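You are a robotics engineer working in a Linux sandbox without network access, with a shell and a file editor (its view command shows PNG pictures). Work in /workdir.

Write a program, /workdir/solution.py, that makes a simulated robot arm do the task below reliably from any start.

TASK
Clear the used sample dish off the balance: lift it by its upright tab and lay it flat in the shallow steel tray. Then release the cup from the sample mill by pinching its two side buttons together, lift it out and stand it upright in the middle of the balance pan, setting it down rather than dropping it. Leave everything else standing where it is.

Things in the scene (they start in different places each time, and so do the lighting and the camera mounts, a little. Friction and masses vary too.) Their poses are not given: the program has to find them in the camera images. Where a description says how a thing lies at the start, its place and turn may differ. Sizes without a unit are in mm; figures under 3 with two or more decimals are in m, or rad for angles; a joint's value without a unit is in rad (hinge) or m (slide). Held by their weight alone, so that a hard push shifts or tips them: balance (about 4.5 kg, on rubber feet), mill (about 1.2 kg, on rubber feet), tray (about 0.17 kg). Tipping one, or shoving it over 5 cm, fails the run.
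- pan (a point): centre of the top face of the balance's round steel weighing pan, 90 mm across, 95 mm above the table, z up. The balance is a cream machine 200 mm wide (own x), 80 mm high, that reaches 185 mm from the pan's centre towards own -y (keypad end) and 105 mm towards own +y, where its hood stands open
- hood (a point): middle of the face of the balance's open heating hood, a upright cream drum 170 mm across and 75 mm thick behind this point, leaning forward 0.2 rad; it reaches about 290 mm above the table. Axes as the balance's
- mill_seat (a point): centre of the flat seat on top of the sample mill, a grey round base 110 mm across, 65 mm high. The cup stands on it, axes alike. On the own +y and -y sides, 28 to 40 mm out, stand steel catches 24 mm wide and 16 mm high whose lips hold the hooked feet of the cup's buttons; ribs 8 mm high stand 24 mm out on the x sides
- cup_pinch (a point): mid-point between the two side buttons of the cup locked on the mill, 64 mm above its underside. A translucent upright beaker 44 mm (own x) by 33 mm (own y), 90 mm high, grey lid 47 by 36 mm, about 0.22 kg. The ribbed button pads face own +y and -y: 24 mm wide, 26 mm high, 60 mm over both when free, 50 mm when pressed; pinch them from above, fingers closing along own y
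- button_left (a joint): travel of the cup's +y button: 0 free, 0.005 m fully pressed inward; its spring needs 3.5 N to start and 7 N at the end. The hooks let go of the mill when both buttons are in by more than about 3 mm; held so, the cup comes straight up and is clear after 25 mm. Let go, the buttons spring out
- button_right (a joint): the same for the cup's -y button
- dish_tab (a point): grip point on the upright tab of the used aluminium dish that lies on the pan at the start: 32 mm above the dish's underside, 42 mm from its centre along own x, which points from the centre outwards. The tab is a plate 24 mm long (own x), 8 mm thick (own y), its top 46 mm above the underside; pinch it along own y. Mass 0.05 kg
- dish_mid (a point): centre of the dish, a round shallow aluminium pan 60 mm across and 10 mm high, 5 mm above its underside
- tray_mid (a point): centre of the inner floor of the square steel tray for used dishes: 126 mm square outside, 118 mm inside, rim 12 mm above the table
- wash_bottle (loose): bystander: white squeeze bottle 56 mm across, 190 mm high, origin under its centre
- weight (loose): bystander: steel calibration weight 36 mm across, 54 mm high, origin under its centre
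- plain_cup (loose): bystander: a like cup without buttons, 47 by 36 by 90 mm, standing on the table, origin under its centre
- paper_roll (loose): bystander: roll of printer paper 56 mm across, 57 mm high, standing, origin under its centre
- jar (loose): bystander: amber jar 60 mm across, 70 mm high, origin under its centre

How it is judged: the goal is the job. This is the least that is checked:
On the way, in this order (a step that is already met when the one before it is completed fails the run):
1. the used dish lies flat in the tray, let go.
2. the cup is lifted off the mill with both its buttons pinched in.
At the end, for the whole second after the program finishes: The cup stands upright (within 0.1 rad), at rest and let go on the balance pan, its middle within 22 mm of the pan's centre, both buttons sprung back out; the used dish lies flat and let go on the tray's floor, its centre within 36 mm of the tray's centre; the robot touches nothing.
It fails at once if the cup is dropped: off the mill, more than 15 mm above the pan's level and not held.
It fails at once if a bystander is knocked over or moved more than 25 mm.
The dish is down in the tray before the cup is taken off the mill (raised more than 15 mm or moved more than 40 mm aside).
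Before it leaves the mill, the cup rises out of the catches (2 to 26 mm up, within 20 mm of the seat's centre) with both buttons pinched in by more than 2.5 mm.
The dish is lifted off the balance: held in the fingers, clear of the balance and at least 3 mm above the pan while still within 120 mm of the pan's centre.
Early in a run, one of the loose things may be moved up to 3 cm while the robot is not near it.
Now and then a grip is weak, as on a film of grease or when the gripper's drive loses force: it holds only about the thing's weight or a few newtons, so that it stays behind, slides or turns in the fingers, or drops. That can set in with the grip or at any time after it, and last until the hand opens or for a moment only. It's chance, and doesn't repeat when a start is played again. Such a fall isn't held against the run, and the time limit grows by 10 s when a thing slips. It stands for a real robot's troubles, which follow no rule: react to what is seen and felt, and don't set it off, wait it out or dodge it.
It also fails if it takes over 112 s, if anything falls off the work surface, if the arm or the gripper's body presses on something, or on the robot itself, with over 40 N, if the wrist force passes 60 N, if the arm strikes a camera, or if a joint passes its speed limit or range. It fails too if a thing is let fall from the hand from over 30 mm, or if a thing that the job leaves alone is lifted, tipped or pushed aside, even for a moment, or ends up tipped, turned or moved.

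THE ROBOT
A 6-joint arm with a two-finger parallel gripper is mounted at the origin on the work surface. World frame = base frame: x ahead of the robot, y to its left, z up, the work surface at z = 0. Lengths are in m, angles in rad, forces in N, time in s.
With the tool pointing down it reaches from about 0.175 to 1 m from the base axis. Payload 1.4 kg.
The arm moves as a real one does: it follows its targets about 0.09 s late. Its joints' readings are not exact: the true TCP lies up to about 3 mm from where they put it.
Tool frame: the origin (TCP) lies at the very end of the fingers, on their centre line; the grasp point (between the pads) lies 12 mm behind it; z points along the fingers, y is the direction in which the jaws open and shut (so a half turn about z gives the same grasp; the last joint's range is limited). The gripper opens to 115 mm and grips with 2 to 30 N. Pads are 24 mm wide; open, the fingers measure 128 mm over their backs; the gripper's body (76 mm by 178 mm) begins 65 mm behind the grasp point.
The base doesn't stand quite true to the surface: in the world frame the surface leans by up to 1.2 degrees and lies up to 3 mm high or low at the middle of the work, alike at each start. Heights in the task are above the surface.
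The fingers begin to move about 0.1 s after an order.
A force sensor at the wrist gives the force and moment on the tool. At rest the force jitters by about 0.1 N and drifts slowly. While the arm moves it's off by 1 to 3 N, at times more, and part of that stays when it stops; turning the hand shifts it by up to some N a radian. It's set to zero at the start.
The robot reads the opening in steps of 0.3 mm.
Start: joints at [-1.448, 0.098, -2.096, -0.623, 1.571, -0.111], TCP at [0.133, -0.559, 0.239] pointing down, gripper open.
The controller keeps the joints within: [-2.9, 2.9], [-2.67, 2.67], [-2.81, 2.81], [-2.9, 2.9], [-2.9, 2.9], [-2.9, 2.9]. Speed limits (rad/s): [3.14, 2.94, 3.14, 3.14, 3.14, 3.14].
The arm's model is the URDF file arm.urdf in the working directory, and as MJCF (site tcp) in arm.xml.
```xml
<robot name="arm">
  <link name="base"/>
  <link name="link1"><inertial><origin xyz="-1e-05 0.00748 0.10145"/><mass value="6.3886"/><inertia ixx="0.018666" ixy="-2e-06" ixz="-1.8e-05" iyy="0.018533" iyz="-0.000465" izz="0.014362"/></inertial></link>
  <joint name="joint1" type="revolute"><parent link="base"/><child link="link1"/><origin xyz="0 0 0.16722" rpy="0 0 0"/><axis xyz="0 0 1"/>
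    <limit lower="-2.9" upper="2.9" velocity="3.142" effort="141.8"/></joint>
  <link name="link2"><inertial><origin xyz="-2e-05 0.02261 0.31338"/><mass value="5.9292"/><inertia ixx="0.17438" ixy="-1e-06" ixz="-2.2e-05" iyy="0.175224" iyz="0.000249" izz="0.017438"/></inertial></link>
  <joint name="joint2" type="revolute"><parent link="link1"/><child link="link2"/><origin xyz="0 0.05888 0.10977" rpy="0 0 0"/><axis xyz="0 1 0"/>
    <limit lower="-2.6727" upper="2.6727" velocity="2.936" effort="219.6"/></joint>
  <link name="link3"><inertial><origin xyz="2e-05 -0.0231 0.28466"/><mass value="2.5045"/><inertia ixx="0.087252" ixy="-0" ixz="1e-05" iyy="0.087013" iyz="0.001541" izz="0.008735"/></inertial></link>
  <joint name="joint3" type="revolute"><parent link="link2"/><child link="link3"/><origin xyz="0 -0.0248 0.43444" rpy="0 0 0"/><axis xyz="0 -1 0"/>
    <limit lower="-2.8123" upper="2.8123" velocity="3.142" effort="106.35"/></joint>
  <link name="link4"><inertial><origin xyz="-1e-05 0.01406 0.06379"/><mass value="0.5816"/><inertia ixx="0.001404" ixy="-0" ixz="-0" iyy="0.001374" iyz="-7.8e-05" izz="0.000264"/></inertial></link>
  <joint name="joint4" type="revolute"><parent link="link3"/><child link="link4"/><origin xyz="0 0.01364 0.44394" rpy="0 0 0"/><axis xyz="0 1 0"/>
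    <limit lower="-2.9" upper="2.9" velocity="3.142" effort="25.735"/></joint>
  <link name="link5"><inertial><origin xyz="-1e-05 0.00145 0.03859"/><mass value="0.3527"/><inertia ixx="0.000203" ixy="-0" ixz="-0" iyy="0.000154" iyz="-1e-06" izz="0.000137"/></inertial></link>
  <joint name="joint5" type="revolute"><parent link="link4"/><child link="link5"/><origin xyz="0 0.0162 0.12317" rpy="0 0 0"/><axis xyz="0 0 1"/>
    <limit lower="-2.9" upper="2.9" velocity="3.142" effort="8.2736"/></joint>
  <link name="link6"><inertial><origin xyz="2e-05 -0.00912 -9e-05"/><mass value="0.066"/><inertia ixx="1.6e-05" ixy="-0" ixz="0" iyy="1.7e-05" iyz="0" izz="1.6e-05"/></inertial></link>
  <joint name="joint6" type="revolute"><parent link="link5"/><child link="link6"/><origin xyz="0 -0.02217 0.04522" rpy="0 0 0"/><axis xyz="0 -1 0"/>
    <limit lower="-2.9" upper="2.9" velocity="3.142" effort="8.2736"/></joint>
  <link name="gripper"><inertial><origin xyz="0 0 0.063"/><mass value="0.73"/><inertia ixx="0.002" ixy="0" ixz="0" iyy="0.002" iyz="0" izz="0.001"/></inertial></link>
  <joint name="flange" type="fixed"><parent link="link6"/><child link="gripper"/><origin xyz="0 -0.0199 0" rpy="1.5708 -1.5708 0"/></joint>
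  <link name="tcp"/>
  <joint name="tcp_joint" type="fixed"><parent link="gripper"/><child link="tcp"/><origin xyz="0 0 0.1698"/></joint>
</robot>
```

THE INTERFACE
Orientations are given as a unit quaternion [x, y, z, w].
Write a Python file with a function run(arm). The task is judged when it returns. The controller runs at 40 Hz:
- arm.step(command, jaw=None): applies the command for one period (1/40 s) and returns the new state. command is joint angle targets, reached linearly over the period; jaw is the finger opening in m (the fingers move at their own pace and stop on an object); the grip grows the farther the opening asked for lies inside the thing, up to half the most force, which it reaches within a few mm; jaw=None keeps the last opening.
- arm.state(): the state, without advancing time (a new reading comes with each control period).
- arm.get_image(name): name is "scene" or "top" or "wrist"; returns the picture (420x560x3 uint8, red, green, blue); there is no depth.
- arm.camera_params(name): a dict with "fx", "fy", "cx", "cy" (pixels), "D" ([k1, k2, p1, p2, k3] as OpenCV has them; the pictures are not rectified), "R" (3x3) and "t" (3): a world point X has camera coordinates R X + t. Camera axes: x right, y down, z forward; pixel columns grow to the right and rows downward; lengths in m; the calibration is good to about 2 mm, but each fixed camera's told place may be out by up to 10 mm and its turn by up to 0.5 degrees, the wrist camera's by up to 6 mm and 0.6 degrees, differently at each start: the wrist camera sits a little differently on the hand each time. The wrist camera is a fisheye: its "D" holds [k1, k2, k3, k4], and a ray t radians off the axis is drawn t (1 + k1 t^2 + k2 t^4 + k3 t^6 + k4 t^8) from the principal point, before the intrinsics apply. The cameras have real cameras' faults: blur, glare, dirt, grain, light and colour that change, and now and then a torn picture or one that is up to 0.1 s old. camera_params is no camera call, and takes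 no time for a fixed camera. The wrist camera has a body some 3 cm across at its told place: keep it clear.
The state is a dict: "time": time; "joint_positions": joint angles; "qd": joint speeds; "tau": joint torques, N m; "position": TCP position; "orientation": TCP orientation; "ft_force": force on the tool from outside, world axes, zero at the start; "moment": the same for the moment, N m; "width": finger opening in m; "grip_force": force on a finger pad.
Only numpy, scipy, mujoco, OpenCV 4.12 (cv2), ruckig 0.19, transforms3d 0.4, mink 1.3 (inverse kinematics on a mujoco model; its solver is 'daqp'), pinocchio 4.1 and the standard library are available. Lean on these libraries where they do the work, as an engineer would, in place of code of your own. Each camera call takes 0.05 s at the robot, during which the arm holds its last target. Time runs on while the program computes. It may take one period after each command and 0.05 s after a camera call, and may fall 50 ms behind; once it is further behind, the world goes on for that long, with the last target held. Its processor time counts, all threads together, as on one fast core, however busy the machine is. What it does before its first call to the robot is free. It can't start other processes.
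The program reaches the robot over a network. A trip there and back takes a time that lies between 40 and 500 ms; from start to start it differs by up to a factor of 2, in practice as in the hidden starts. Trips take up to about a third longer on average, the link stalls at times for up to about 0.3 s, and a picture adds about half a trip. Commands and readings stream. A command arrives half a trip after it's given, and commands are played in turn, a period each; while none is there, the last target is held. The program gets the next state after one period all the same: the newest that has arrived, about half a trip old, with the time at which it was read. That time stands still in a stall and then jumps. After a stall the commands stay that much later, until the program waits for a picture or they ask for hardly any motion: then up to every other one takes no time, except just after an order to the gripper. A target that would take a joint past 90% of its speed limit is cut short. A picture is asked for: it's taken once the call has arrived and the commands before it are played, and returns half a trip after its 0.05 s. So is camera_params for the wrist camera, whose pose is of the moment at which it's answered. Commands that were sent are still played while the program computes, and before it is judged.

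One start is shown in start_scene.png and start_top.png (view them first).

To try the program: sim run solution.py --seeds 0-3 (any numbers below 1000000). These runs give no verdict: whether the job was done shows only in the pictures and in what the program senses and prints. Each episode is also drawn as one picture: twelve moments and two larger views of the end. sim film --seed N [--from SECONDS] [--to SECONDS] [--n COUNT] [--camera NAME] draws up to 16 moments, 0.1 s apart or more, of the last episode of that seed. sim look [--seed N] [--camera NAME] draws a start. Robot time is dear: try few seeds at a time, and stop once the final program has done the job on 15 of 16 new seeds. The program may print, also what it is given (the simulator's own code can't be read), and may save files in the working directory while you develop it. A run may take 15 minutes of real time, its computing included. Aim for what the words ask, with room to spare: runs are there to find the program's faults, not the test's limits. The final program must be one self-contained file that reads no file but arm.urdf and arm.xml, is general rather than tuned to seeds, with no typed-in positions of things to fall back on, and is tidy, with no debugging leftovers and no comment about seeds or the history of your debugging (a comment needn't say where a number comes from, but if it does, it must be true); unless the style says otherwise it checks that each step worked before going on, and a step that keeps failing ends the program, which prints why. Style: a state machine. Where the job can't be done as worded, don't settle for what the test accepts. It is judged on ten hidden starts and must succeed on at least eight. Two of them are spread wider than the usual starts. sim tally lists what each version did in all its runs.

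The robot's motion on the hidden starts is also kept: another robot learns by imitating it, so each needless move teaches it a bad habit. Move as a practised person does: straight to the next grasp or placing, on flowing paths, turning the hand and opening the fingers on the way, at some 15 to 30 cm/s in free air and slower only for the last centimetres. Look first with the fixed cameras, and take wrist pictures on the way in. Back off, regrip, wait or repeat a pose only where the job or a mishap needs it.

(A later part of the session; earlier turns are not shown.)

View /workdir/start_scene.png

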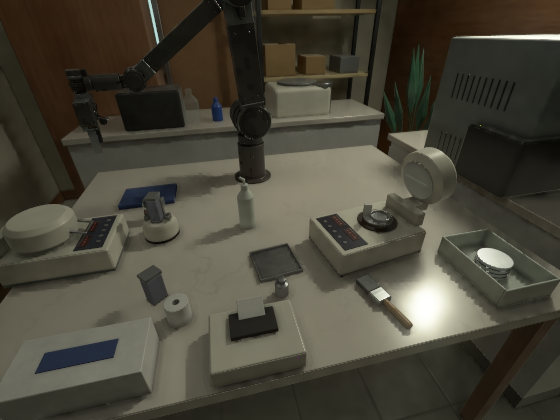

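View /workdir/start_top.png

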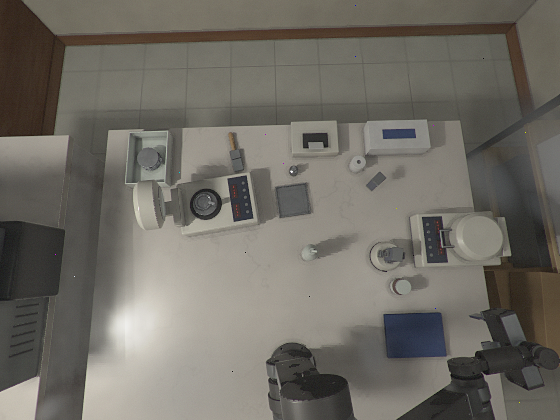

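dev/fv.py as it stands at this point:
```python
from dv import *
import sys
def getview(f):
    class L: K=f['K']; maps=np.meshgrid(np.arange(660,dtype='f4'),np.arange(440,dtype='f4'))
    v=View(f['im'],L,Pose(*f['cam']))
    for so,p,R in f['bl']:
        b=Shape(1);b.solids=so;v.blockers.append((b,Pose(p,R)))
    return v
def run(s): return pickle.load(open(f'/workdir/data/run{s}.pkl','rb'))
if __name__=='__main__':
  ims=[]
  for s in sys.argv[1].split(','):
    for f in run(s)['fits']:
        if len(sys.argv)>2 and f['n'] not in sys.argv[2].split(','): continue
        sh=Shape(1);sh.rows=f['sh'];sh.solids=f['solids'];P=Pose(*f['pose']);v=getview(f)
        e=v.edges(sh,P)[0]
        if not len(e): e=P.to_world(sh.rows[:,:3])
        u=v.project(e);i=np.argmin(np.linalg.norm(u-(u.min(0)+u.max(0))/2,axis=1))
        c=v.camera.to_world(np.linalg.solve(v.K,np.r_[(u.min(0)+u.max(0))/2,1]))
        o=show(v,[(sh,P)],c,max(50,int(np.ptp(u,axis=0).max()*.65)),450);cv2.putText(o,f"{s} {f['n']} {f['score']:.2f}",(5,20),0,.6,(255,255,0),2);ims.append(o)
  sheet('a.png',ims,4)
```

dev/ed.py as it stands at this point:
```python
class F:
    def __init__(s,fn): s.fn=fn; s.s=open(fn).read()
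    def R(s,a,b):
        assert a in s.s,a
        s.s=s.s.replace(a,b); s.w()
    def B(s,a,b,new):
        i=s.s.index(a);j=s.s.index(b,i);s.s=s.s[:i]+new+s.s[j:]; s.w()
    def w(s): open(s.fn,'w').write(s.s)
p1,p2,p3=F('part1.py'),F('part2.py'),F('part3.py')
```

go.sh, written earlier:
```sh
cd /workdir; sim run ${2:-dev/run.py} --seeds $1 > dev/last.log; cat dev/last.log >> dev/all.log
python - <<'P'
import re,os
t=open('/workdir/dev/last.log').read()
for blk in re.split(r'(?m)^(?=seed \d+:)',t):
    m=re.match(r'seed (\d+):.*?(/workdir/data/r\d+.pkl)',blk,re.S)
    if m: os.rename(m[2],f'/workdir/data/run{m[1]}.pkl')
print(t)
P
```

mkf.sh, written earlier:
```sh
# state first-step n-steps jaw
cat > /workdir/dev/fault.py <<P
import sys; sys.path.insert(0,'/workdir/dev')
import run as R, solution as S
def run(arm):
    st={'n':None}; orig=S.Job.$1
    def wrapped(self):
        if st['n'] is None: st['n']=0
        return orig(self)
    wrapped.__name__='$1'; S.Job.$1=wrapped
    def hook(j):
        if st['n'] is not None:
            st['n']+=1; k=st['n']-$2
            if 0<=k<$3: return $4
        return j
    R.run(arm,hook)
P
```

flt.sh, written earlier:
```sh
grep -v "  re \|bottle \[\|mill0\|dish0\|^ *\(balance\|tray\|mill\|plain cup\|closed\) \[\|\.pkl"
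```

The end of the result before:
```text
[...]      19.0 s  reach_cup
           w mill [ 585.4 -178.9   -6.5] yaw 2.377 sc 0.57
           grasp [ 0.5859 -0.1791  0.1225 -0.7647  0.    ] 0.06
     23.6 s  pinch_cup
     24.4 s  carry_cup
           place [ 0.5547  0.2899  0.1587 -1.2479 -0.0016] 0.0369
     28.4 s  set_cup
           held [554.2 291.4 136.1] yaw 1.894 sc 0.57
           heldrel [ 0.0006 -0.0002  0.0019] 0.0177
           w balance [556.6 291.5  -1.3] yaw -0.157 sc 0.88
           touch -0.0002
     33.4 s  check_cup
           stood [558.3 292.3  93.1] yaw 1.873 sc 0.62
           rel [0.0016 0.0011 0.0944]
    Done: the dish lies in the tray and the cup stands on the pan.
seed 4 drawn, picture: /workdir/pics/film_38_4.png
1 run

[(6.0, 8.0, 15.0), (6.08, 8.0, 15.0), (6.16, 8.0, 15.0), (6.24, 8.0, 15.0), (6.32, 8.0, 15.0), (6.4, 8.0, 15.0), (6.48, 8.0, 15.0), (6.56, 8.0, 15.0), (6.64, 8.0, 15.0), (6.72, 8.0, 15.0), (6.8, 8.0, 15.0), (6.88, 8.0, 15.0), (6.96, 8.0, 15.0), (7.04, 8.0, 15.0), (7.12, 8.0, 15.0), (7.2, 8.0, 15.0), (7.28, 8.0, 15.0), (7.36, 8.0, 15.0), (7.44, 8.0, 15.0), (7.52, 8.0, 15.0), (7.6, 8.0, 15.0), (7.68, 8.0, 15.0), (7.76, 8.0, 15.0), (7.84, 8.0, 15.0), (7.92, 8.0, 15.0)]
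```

```bash
cd /workdir/dev; python - <<'E'
from fv import *
L=run(4)['log'];i=max(i for i,l in enumerate(L) if l[1] and .0075<l[1]<.009)
print([(round(r['width']*1e3,1),round(r['grip_force'],1)) for q,j,r in L[i:i+22]])
E
bash mkf.sh carry_dish 25 50 "0.0078+k*0.00002"; bash go.sh 7 dev/fault.py | bash flt.sh; python - <<'E'
from fv import *
L=run(7)['log'];i=min(i for i,l in enumerate(L) if l[1] and .0075<l[1]<.009)
print([(round(j*1e3,2),round(r['width']*1e3,1),round(r['grip_force'],1)) for q,j,r in L[i:i+70:2]])
E
```

```text
[(8.0, 15.0), (8.0, 15.0), (8.0, 15.0), (8.0, 15.0), (8.0, 15.0), (8.0, 15.0), (8.0, 15.0), (8.0, 14.6), (8.0, 13.2), (8.0, 11.8), (8.0, 10.3), (8.0, 8.9), (8.0, 7.4), (8.0, 6.0), (8.0, 4.5), (8.0, 3.1), (8.0, 1.6), (8.0, 15.0), (8.0, 15.0), (8.0, 15.0), (8.0, 15.0), (8.0, 15.0)]
seed 7: ran (54.36 s, 8.06 s of it while the program computed)
  peaks (forces smoothed over 0.04 s; joint_speed as a share of its limit): {'wrist_N': 8.23, 'joint_speed': 0.35}
  printed:
      0.0 s  survey
      1.4 s  reach_dish
           w balance [521.  278.6   0.1] yaw -0.097 sc 0.80
           w dish [524.8 279.5  95.1] yaw 2.396 sc 0.60
           grasp [ 0.4962  0.306   0.1301 -0.7452  0.36  ] 0.0183
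      7.8 s  grip_dish
     10.6 s  carry_dish
           place [ 0.3831 -0.3096  0.0375 -0.7452  0.36  ] 0.0542
             the dish slipped from the fingers
     13.3 s  search_dish
           fallen dish [450.1 126.   82.2] yaw -2.245 sc 0.27
           tilt [-0.002   0.0036  1.    ]
             no dish is to be seen right side up
     15.4 s  search_dish
           fallen dish [556.3 144.5  81.9] yaw 2.973 sc 0.30
           tilt [0.0042 0.0015 1.    ]
             no dish is to be seen right side up
     17.3 s  search_dish
           fallen dish [617.  143.9   0.2] yaw -1.631 sc 0.27
           tilt [ 0.0027 -0.0021  1.    ]
             no dish is to be seen right side up
     19.4 s  search_dish
           fallen dish [603.3  67.3   0.2] yaw 2.575 sc 0.28
           tilt [ 0.0033 -0.0072  1.    ]
             no dish is to be seen right side up
     21.5 s  search_dish
           fallen dish [434.5 283.3  80.9] yaw -3.074 sc 0.56
           tilt [0.0052 0.0212 0.9998]
     24.8 s  reach_dish
           fallen dish [433.6 283.2  79.6] yaw -3.073 sc 0.62
           tilt [-0.006   0.0009  1.    ]
           grasp [0.3945 0.2806 0.1143 0.0685 0.12  ] 0.0316
     28.8 s  grip_dish
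     31.0 s  carry_dish
           place [ 0.3752 -0.3312  0.0372  0.0685  0.12  ] 0.06
     35.3 s  lay_dish
           held [ 413.7 -328.3   61. ] yaw -3.073 sc 0.61
           heldrel [ 0.0007 -0.0007 -0.0019] 0.0107
           w tray [ 397.8 -327.5   -3.7] yaw -0.078 sc 0.79
           touch 0.0047
     37.6 s  check_dish
           laid [ 406.  -326.1   -3.7] yaw -3.063 sc 0.75
           laidrel [0.0081 0.0021 0.    ]
     38.4 s  reach_cup
           w mill [ 657.  -130.6   -1.2] yaw 0.767 sc 0.65
           grasp [ 0.6575 -0.1308  0.1278  0.7669  0.    ] 0.06
     43.1 s  pinch_cup
     44.1 s  carry_cup
           place [ 0.5217  0.2787  0.1595  0.9669 -0.0011] 0.0224
     48.0 s  set_cup
           held [519.3 277.5 132.8] yaw 0.967 sc 0.62
           heldrel [-0.0016  0.0007 -0.0023] 0.0054
           w balance [521.1 273.   -0.5] yaw -0.096 sc 0.89
           touch 0.0032
     52.2 s  check_cup
           stood [520.9 272.9  96. ] yaw 0.986 sc 0.69
           rel [-0.0002 -0.0001  0.0965]
    Done: the dish lies in the tray and the cup stands on the pan.
seed 7 drawn, picture: /workdir/pics/film_39_7.png
1 run

[(7.8, 8.0, 15.0), (7.84, 8.0, 15.0), (7.88, 8.0, 15.0), (7.92, 8.0, 15.0), (7.96, 8.0, 15.0), (8.0, 8.0, 15.0), (8.04, 8.0, 15.0), (8.08, 8.0, 15.0), (8.12, 8.0, 6.3), (8.16, 8.0, 4.0), (8.2, 8.0, 2.6), (8.24, 8.0, 1.2), (8.28, 8.0, 0.0), (8.32, 8.0, 0.1), (8.36, 8.0, 0.0), (8.4, 8.0, 0.0), (8.44, 8.2, 0.0), (8.48, 8.2, 0.0), (8.52, 8.2, 0.0), (8.56, 8.2, 0.0), (8.6, 8.2, 0.0), (8.64, 8.2, 0.0), (8.68, 8.5, 0.0), (8.72, 8.5, 0.0), (8.76, 8.5, 0.0), (0.0, 8.5, 0.0), (0.0, 8.5, 0.0), (0.0, 8.5, 0.0), (0.0, 8.5, 0.0), (0.0, 8.8, 0.0), (0.0, 8.8, 0.0), (0.0, 8.8, 0.0), (0.0, 6.9, 0.0), (0.0, 3.2, 0.0), (0.0, 0.8, 0.0)]
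```

```bash
cd /workdir/dev; python - <<'E'
from ed import *
p3.B("    def search_below","    # ---- the dish",'''    def search_below(self, name):
        """Rises over the place where the thing was lost and looks for it; after a miss, further
        back along the way that it was carried, and wider."""
        robot = self.robot
        self.fallen.add(name)
        way_back = self.grasp[:3] - self.lost_at
        back = min((0.03, 0.17, -0.08, 0.3, 0.03)[self.misses], np.linalg.norm(way_back))
        centre = self.lost_at + back * unit(way_back)
        point = np.r_[centre[:2], 0.24] - (0.05 + 0.01 * self.misses) * heading(robot.hand[3])
        yaw = arm_heading(point) + np.clip(robot.hand[3] - arm_heading(point), -2.6, 2.6)
        robot.jaw = CUP_OPENING
        self.travel([self.off_hood(hand_at(point, yaw), 0.04)], self.obstacles())
        fit = self.find_dropped(name, robot.wrist_view(), centre, 0.12 + 0.03 * self.misses)
        self.things[name] = fit.pose
        return self.seen(fit, 0.43)

''')
p3.R('self.search_below("dish", self.obstacles())','self.search_below("dish")')
p3.R('self.search_below("cup", self.obstacles())','self.search_below("cup")')
p3.R("robot.jaw = 0.0072","robot.jaw = TAB_THICKNESS - 0.08 * MM      # about 3 N")
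p3.R("0.0, 0.008\n","0.0, TAB_THICKNESS\n")
p1.R("TAB_OPENING, CUP","TAB_THICKNESS = 0.008\nTAB_OPENING, CUP")
E
cat part1.py part2.py part3.py > ../solution.py
bash mkf.sh carry_dish 30 14 "0.007988"; bash go.sh 8 dev/fault.py | bash flt.sh
bash mkf.sh carry_cup 105 5 "0.066"; bash go.sh 9,11 dev/fault.py | bash flt.sh | awk '/^seed/{p=1} /reach_dish/{p=0} /carry_cup/{p=1} p'; python fv.py 8,9,11 "held,fallen cup,fallen dish,stood"
```

View /workdir/dev/a.png

```text
seed 8: ran (34.98 s, 2.66 s of it while the program computed)
  peaks (forces smoothed over 0.04 s; joint_speed as a share of its limit): {'wrist_N': 9.51, 'joint_speed': 0.3}
  printed:
      0.0 s  survey
      1.2 s  reach_dish
           w balance [516.2 256.6  -0.5] yaw 0.118 sc 0.90
           w dish [517.3 258.5  94.4] yaw -1.901 sc 0.61
           grasp [0.5047 0.2216 0.1294 1.2408 0.12  ] 0.0332
      8.0 s  grip_dish
     10.5 s  carry_dish
           place [ 0.6379 -0.2315  0.0368  0.6777  0.12  ] 0.0325
     13.8 s  lay_dish
           held [ 628.9 -238.1   35.1] yaw -2.464 sc 0.67
           heldrel [ 0.0499 -0.0002 -0.0261] 1.029
           w tray [ 659.5 -212.2   -1.6] yaw -0.096 sc 0.76
             the dish has turned in the fingers
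     18.3 s  check_dish
           laid [ 660.  -211.6   -1.8] yaw -2.468 sc 0.71
           laidrel [ 0.0005  0.0006 -0.0002]
     19.1 s  reach_cup
           w mill [ 378.6 -282.6   -5. ] yaw 2.838 sc 0.68
           grasp [ 0.379  -0.283   0.124  -0.3035  0.    ] 0.0463
     23.5 s  pinch_cup
     24.2 s  carry_cup
           place [ 0.5167  0.2559  0.159  -0.9866 -0.002 ] 0.0379
     28.7 s  set_cup
           held [515.9 256.2 135.2] yaw 2.155 sc 0.63
           heldrel [ 0.0001  0.0005 -0.0001] 0.0034
           w balance [515.7 259.7  -0.3] yaw 0.116 sc 0.92
           touch 0.0021
     32.9 s  check_cup
           stood [514.8 260.   95.4] yaw 2.174 sc 0.68
           rel [-0.0009  0.0004  0.0956]
    Done: the dish lies in the tray and the cup stands on the pan.
seed 8 drawn, picture: /workdir/pics/film_40_8.png
1 run

seed 9: ran (58.99 s, 5.97 s of it while the program computed)
  peaks (forces smoothed over 0.04 s; joint_speed as a share of its limit): {'wrist_N': 24.38, 'joint_speed': 0.59}
  printed:
      0.0 s  survey
     21.7 s  carry_cup
           place [0.5997 0.1659 0.1592 1.1943 0.0004] 0.0221
             the cup slipped from the fingers
     25.2 s  search_cup
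           fallen cup [483.1 -33.4  22.2] yaw 1.931 sc 0.55
           tilt [-1.     -0.0046 -0.0033]
     26.9 s  reach_cup
           fallen cup [476.6 -20.7  21.8] yaw 1.889 sc 0.53
           tilt [-1.     -0.0078 -0.0014]
           grasp [ 0.4566  0.0401  0.0257 -1.253  -0.15  ] 0.0015
     33.0 s  pinch_cup
     33.8 s  carry_cup
           place [ 0.6027  0.1643  0.1588 -0.553   1.4223] 0.06
     37.8 s  set_cup
           held [588.3 173.3 137.9] yaw 2.582 sc 0.58
           heldrel [ 0.0123 -0.0003  0.0023] 0.1915
             the cup has shifted in the fingers
           w balance [593.  169.5  -0.2] yaw 0.120 sc 0.39
           touch 0.0115
     41.4 s  check_cup
           stood [612.5 156.1 106.2] yaw 2.568 sc 0.45
           rel [ 0.0122 -0.0118  0.1064]
             the cup is not seen to stand on the pan
     42.0 s  search_cup
           fallen cup [614.5 155.3  94.1] yaw -0.578 sc 0.72
           tilt [-0.0007 -0.0148  0.9999]
     44.5 s  reach_cup
           fallen cup [614.2 155.1  97.3] yaw 2.565 sc 0.69
           tilt [ 0.0076 -0.0007  1.    ]
           grasp [ 0.6151  0.1549  0.1613 -0.5764  0.    ] 0.029
     49.5 s  pinch_cup
     50.2 s  carry_cup
           place [ 0.5998  0.1662  0.1593 -0.9596 -0.0086] 0.0348
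     52.9 s  set_cup
           held [599.6 166.5 134.8] yaw 2.182 sc 0.50
           heldrel [-0.0001 -0.0004 -0.0005] 0.0066
           w balance [599.6 165.4  -1.4] yaw 0.117 sc 0.92
           touch 0.004
     56.9 s  check_cup
           stood [600.  165.5  95.9] yaw 2.163 sc 0.63
           rel [0.0004 0.     0.0974]
    Done: the dish lies in the tray and the cup stands on the pan.
seed 11: ran (43.45 s, 3.77 s of it while the program computed)
  peaks (forces smoothed over 0.04 s; joint_speed as a share of its limit): {'wrist_N': 12.02, 'joint_speed': 0.63}
  printed:
      0.0 s  survey
     23.7 s  carry_cup
           place [ 0.5325  0.1833  0.1583 -1.2688 -0.0023] 0.0365
             the cup slipped from the fingers
     27.5 s  search_cup
           fallen cup [ 471.1 -128.    22.2] yaw -0.013 sc 0.52
           tilt [-0.9997 -0.0222 -0.0031]
     29.3 s  reach_cup
           fallen cup [ 494.6 -154.    -1.3] yaw 0.016 sc 0.43
           tilt [0.0002 0.0043 1.    ]
           grasp [ 0.495  -0.1545  0.0627  0.0155  0.    ] 0.0219
             the cup stands otherwise than it seemed
     33.3 s  reach_cup
           fallen cup [ 496.9 -130.5   27. ] yaw 2.559 sc 0.48
           tilt [ 0.0021  1.     -0.0031]
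           grasp [ 0.4975 -0.1945  0.0308  1.5797 -0.45  ] 0.0522
             the cup stands otherwise than it seemed
     35.5 s  reach_cup
           fallen cup [ 493.8 -213.7   21.9] yaw 1.593 sc 0.51
           tilt [-0.9997  0.0227 -0.0009]
           grasp [ 0.4924 -0.1497  0.0259 -1.5487 -0.15  ] -0.0297
             the cup stands otherwise than it seemed
     38.3 s  reach_cup
           fallen cup [ 479.6 -144.5   28. ] yaw -2.377 sc 0.53
           tilt [-0.0096  0.9999 -0.0102]
           grasp [ 0.4805 -0.2085  0.0313  1.5842 -0.45  ] 0.0449
             the cup stands otherwise than it seemed
    Stopped: step 'reach_cup' did not work in 5 tries.
seed 9 drawn, picture: /workdir/pics/film_42_9.png
seed 11 drawn, picture: /workdir/pics/film_42_11.png
2 run
```

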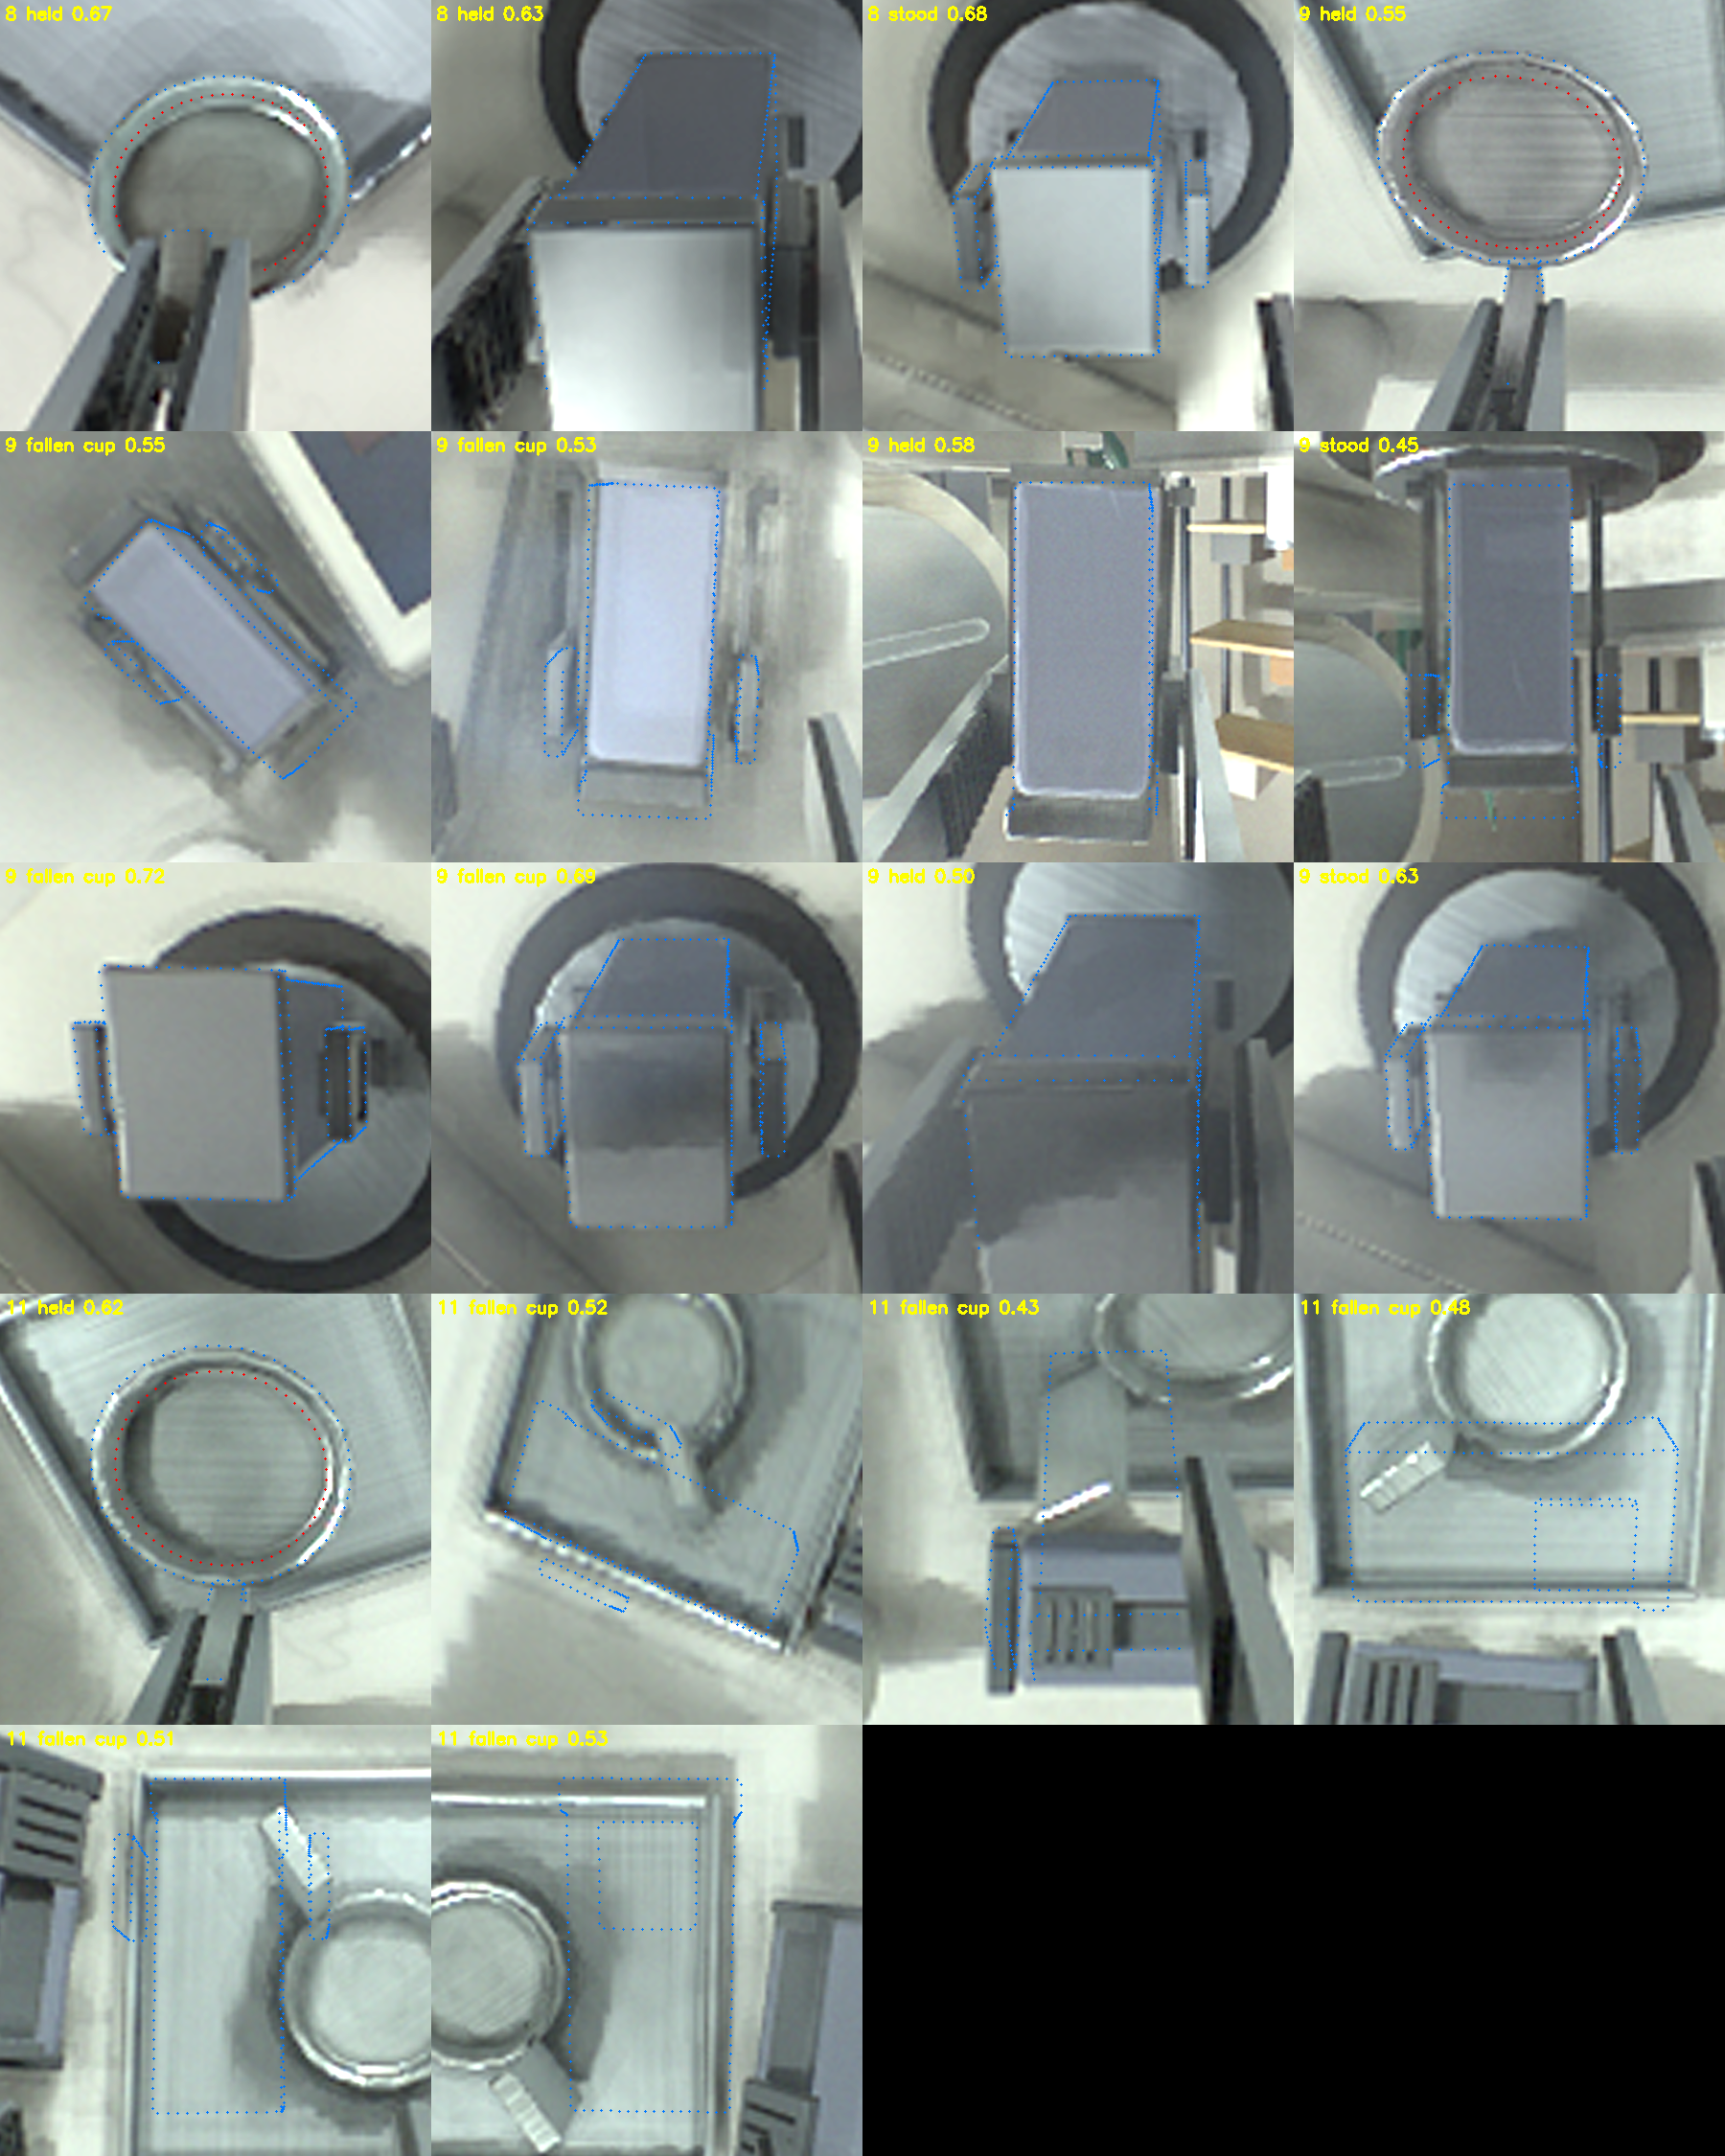

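```bash
cd /workdir/dev; cat > t11.py <<'E'
from fv import *
import glob,re
for fn in sorted(glob.glob('../data/run*.pkl')):
    L=pickle.load(open(fn,'rb'))['log'];ev=[round(r['time'],1) for q,j,r in L if j is not None and j<r['width']-.004 and r['grip_force']<12 and (.0075<r['width']<.0085 or .048<r['width']<.0495)];print(fn[8:],len(ev),ev[:6],end='; ')
ims=[]
for s in (9,11):
  for f in [f for f in run(s)['fits'] if f['n']=='fallen cup'][:3]:
    im=cv2.GaussianBlur(f['im'].astype('f4'),(0,0),1.5)+10;c=np.log(im[...,2]/im[...,1]);c-=np.median(c[:300])
    ims+= [f['im'],np.dstack([np.clip(128+c*600,0,255).astype('u1')]*3)]
for s in (0,13,22):
    f=[f for f in run(s)['fits'] if f['n']=='w mill'][0];im=cv2.GaussianBlur(f['im'].astype('f4'),(0,0),1.5)+10;c=np.log(im[...,2]/im[...,1]);c-=np.median(c[:300])
    ims+= [f['im'],np.dstack([np.clip(128+c*600,0,255).astype('u1')]*3)]
sheet('a.png',[cv2.resize(i,None,fx=.72,fy=.72) for i in ims],4)
E
python t11.py
```

View /workdir/dev/a.png

```text
run0.pkl 1 [21.6]; run1.pkl 1 [3.2]; run11.pkl 0 []; run13.pkl 0 []; run14.pkl 1 [21.7]; run22.pkl 1 [3.5]; run23.pkl 0 []; run3.pkl 23 [9.7, 9.9, 9.9, 9.9, 9.9, 10.0]; run4.pkl 24 [12.5, 12.5, 12.5, 12.6, 12.6, 12.6]; run5.pkl 0 []; run6.pkl 2 [3.3, 23.1]; run7.pkl 3 [3.7, 33.0, 33.0]; run8.pkl 13 [11.6, 11.6, 11.7, 11.7, 11.7, 11.7]; run9.pkl 1 [21.7];
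```

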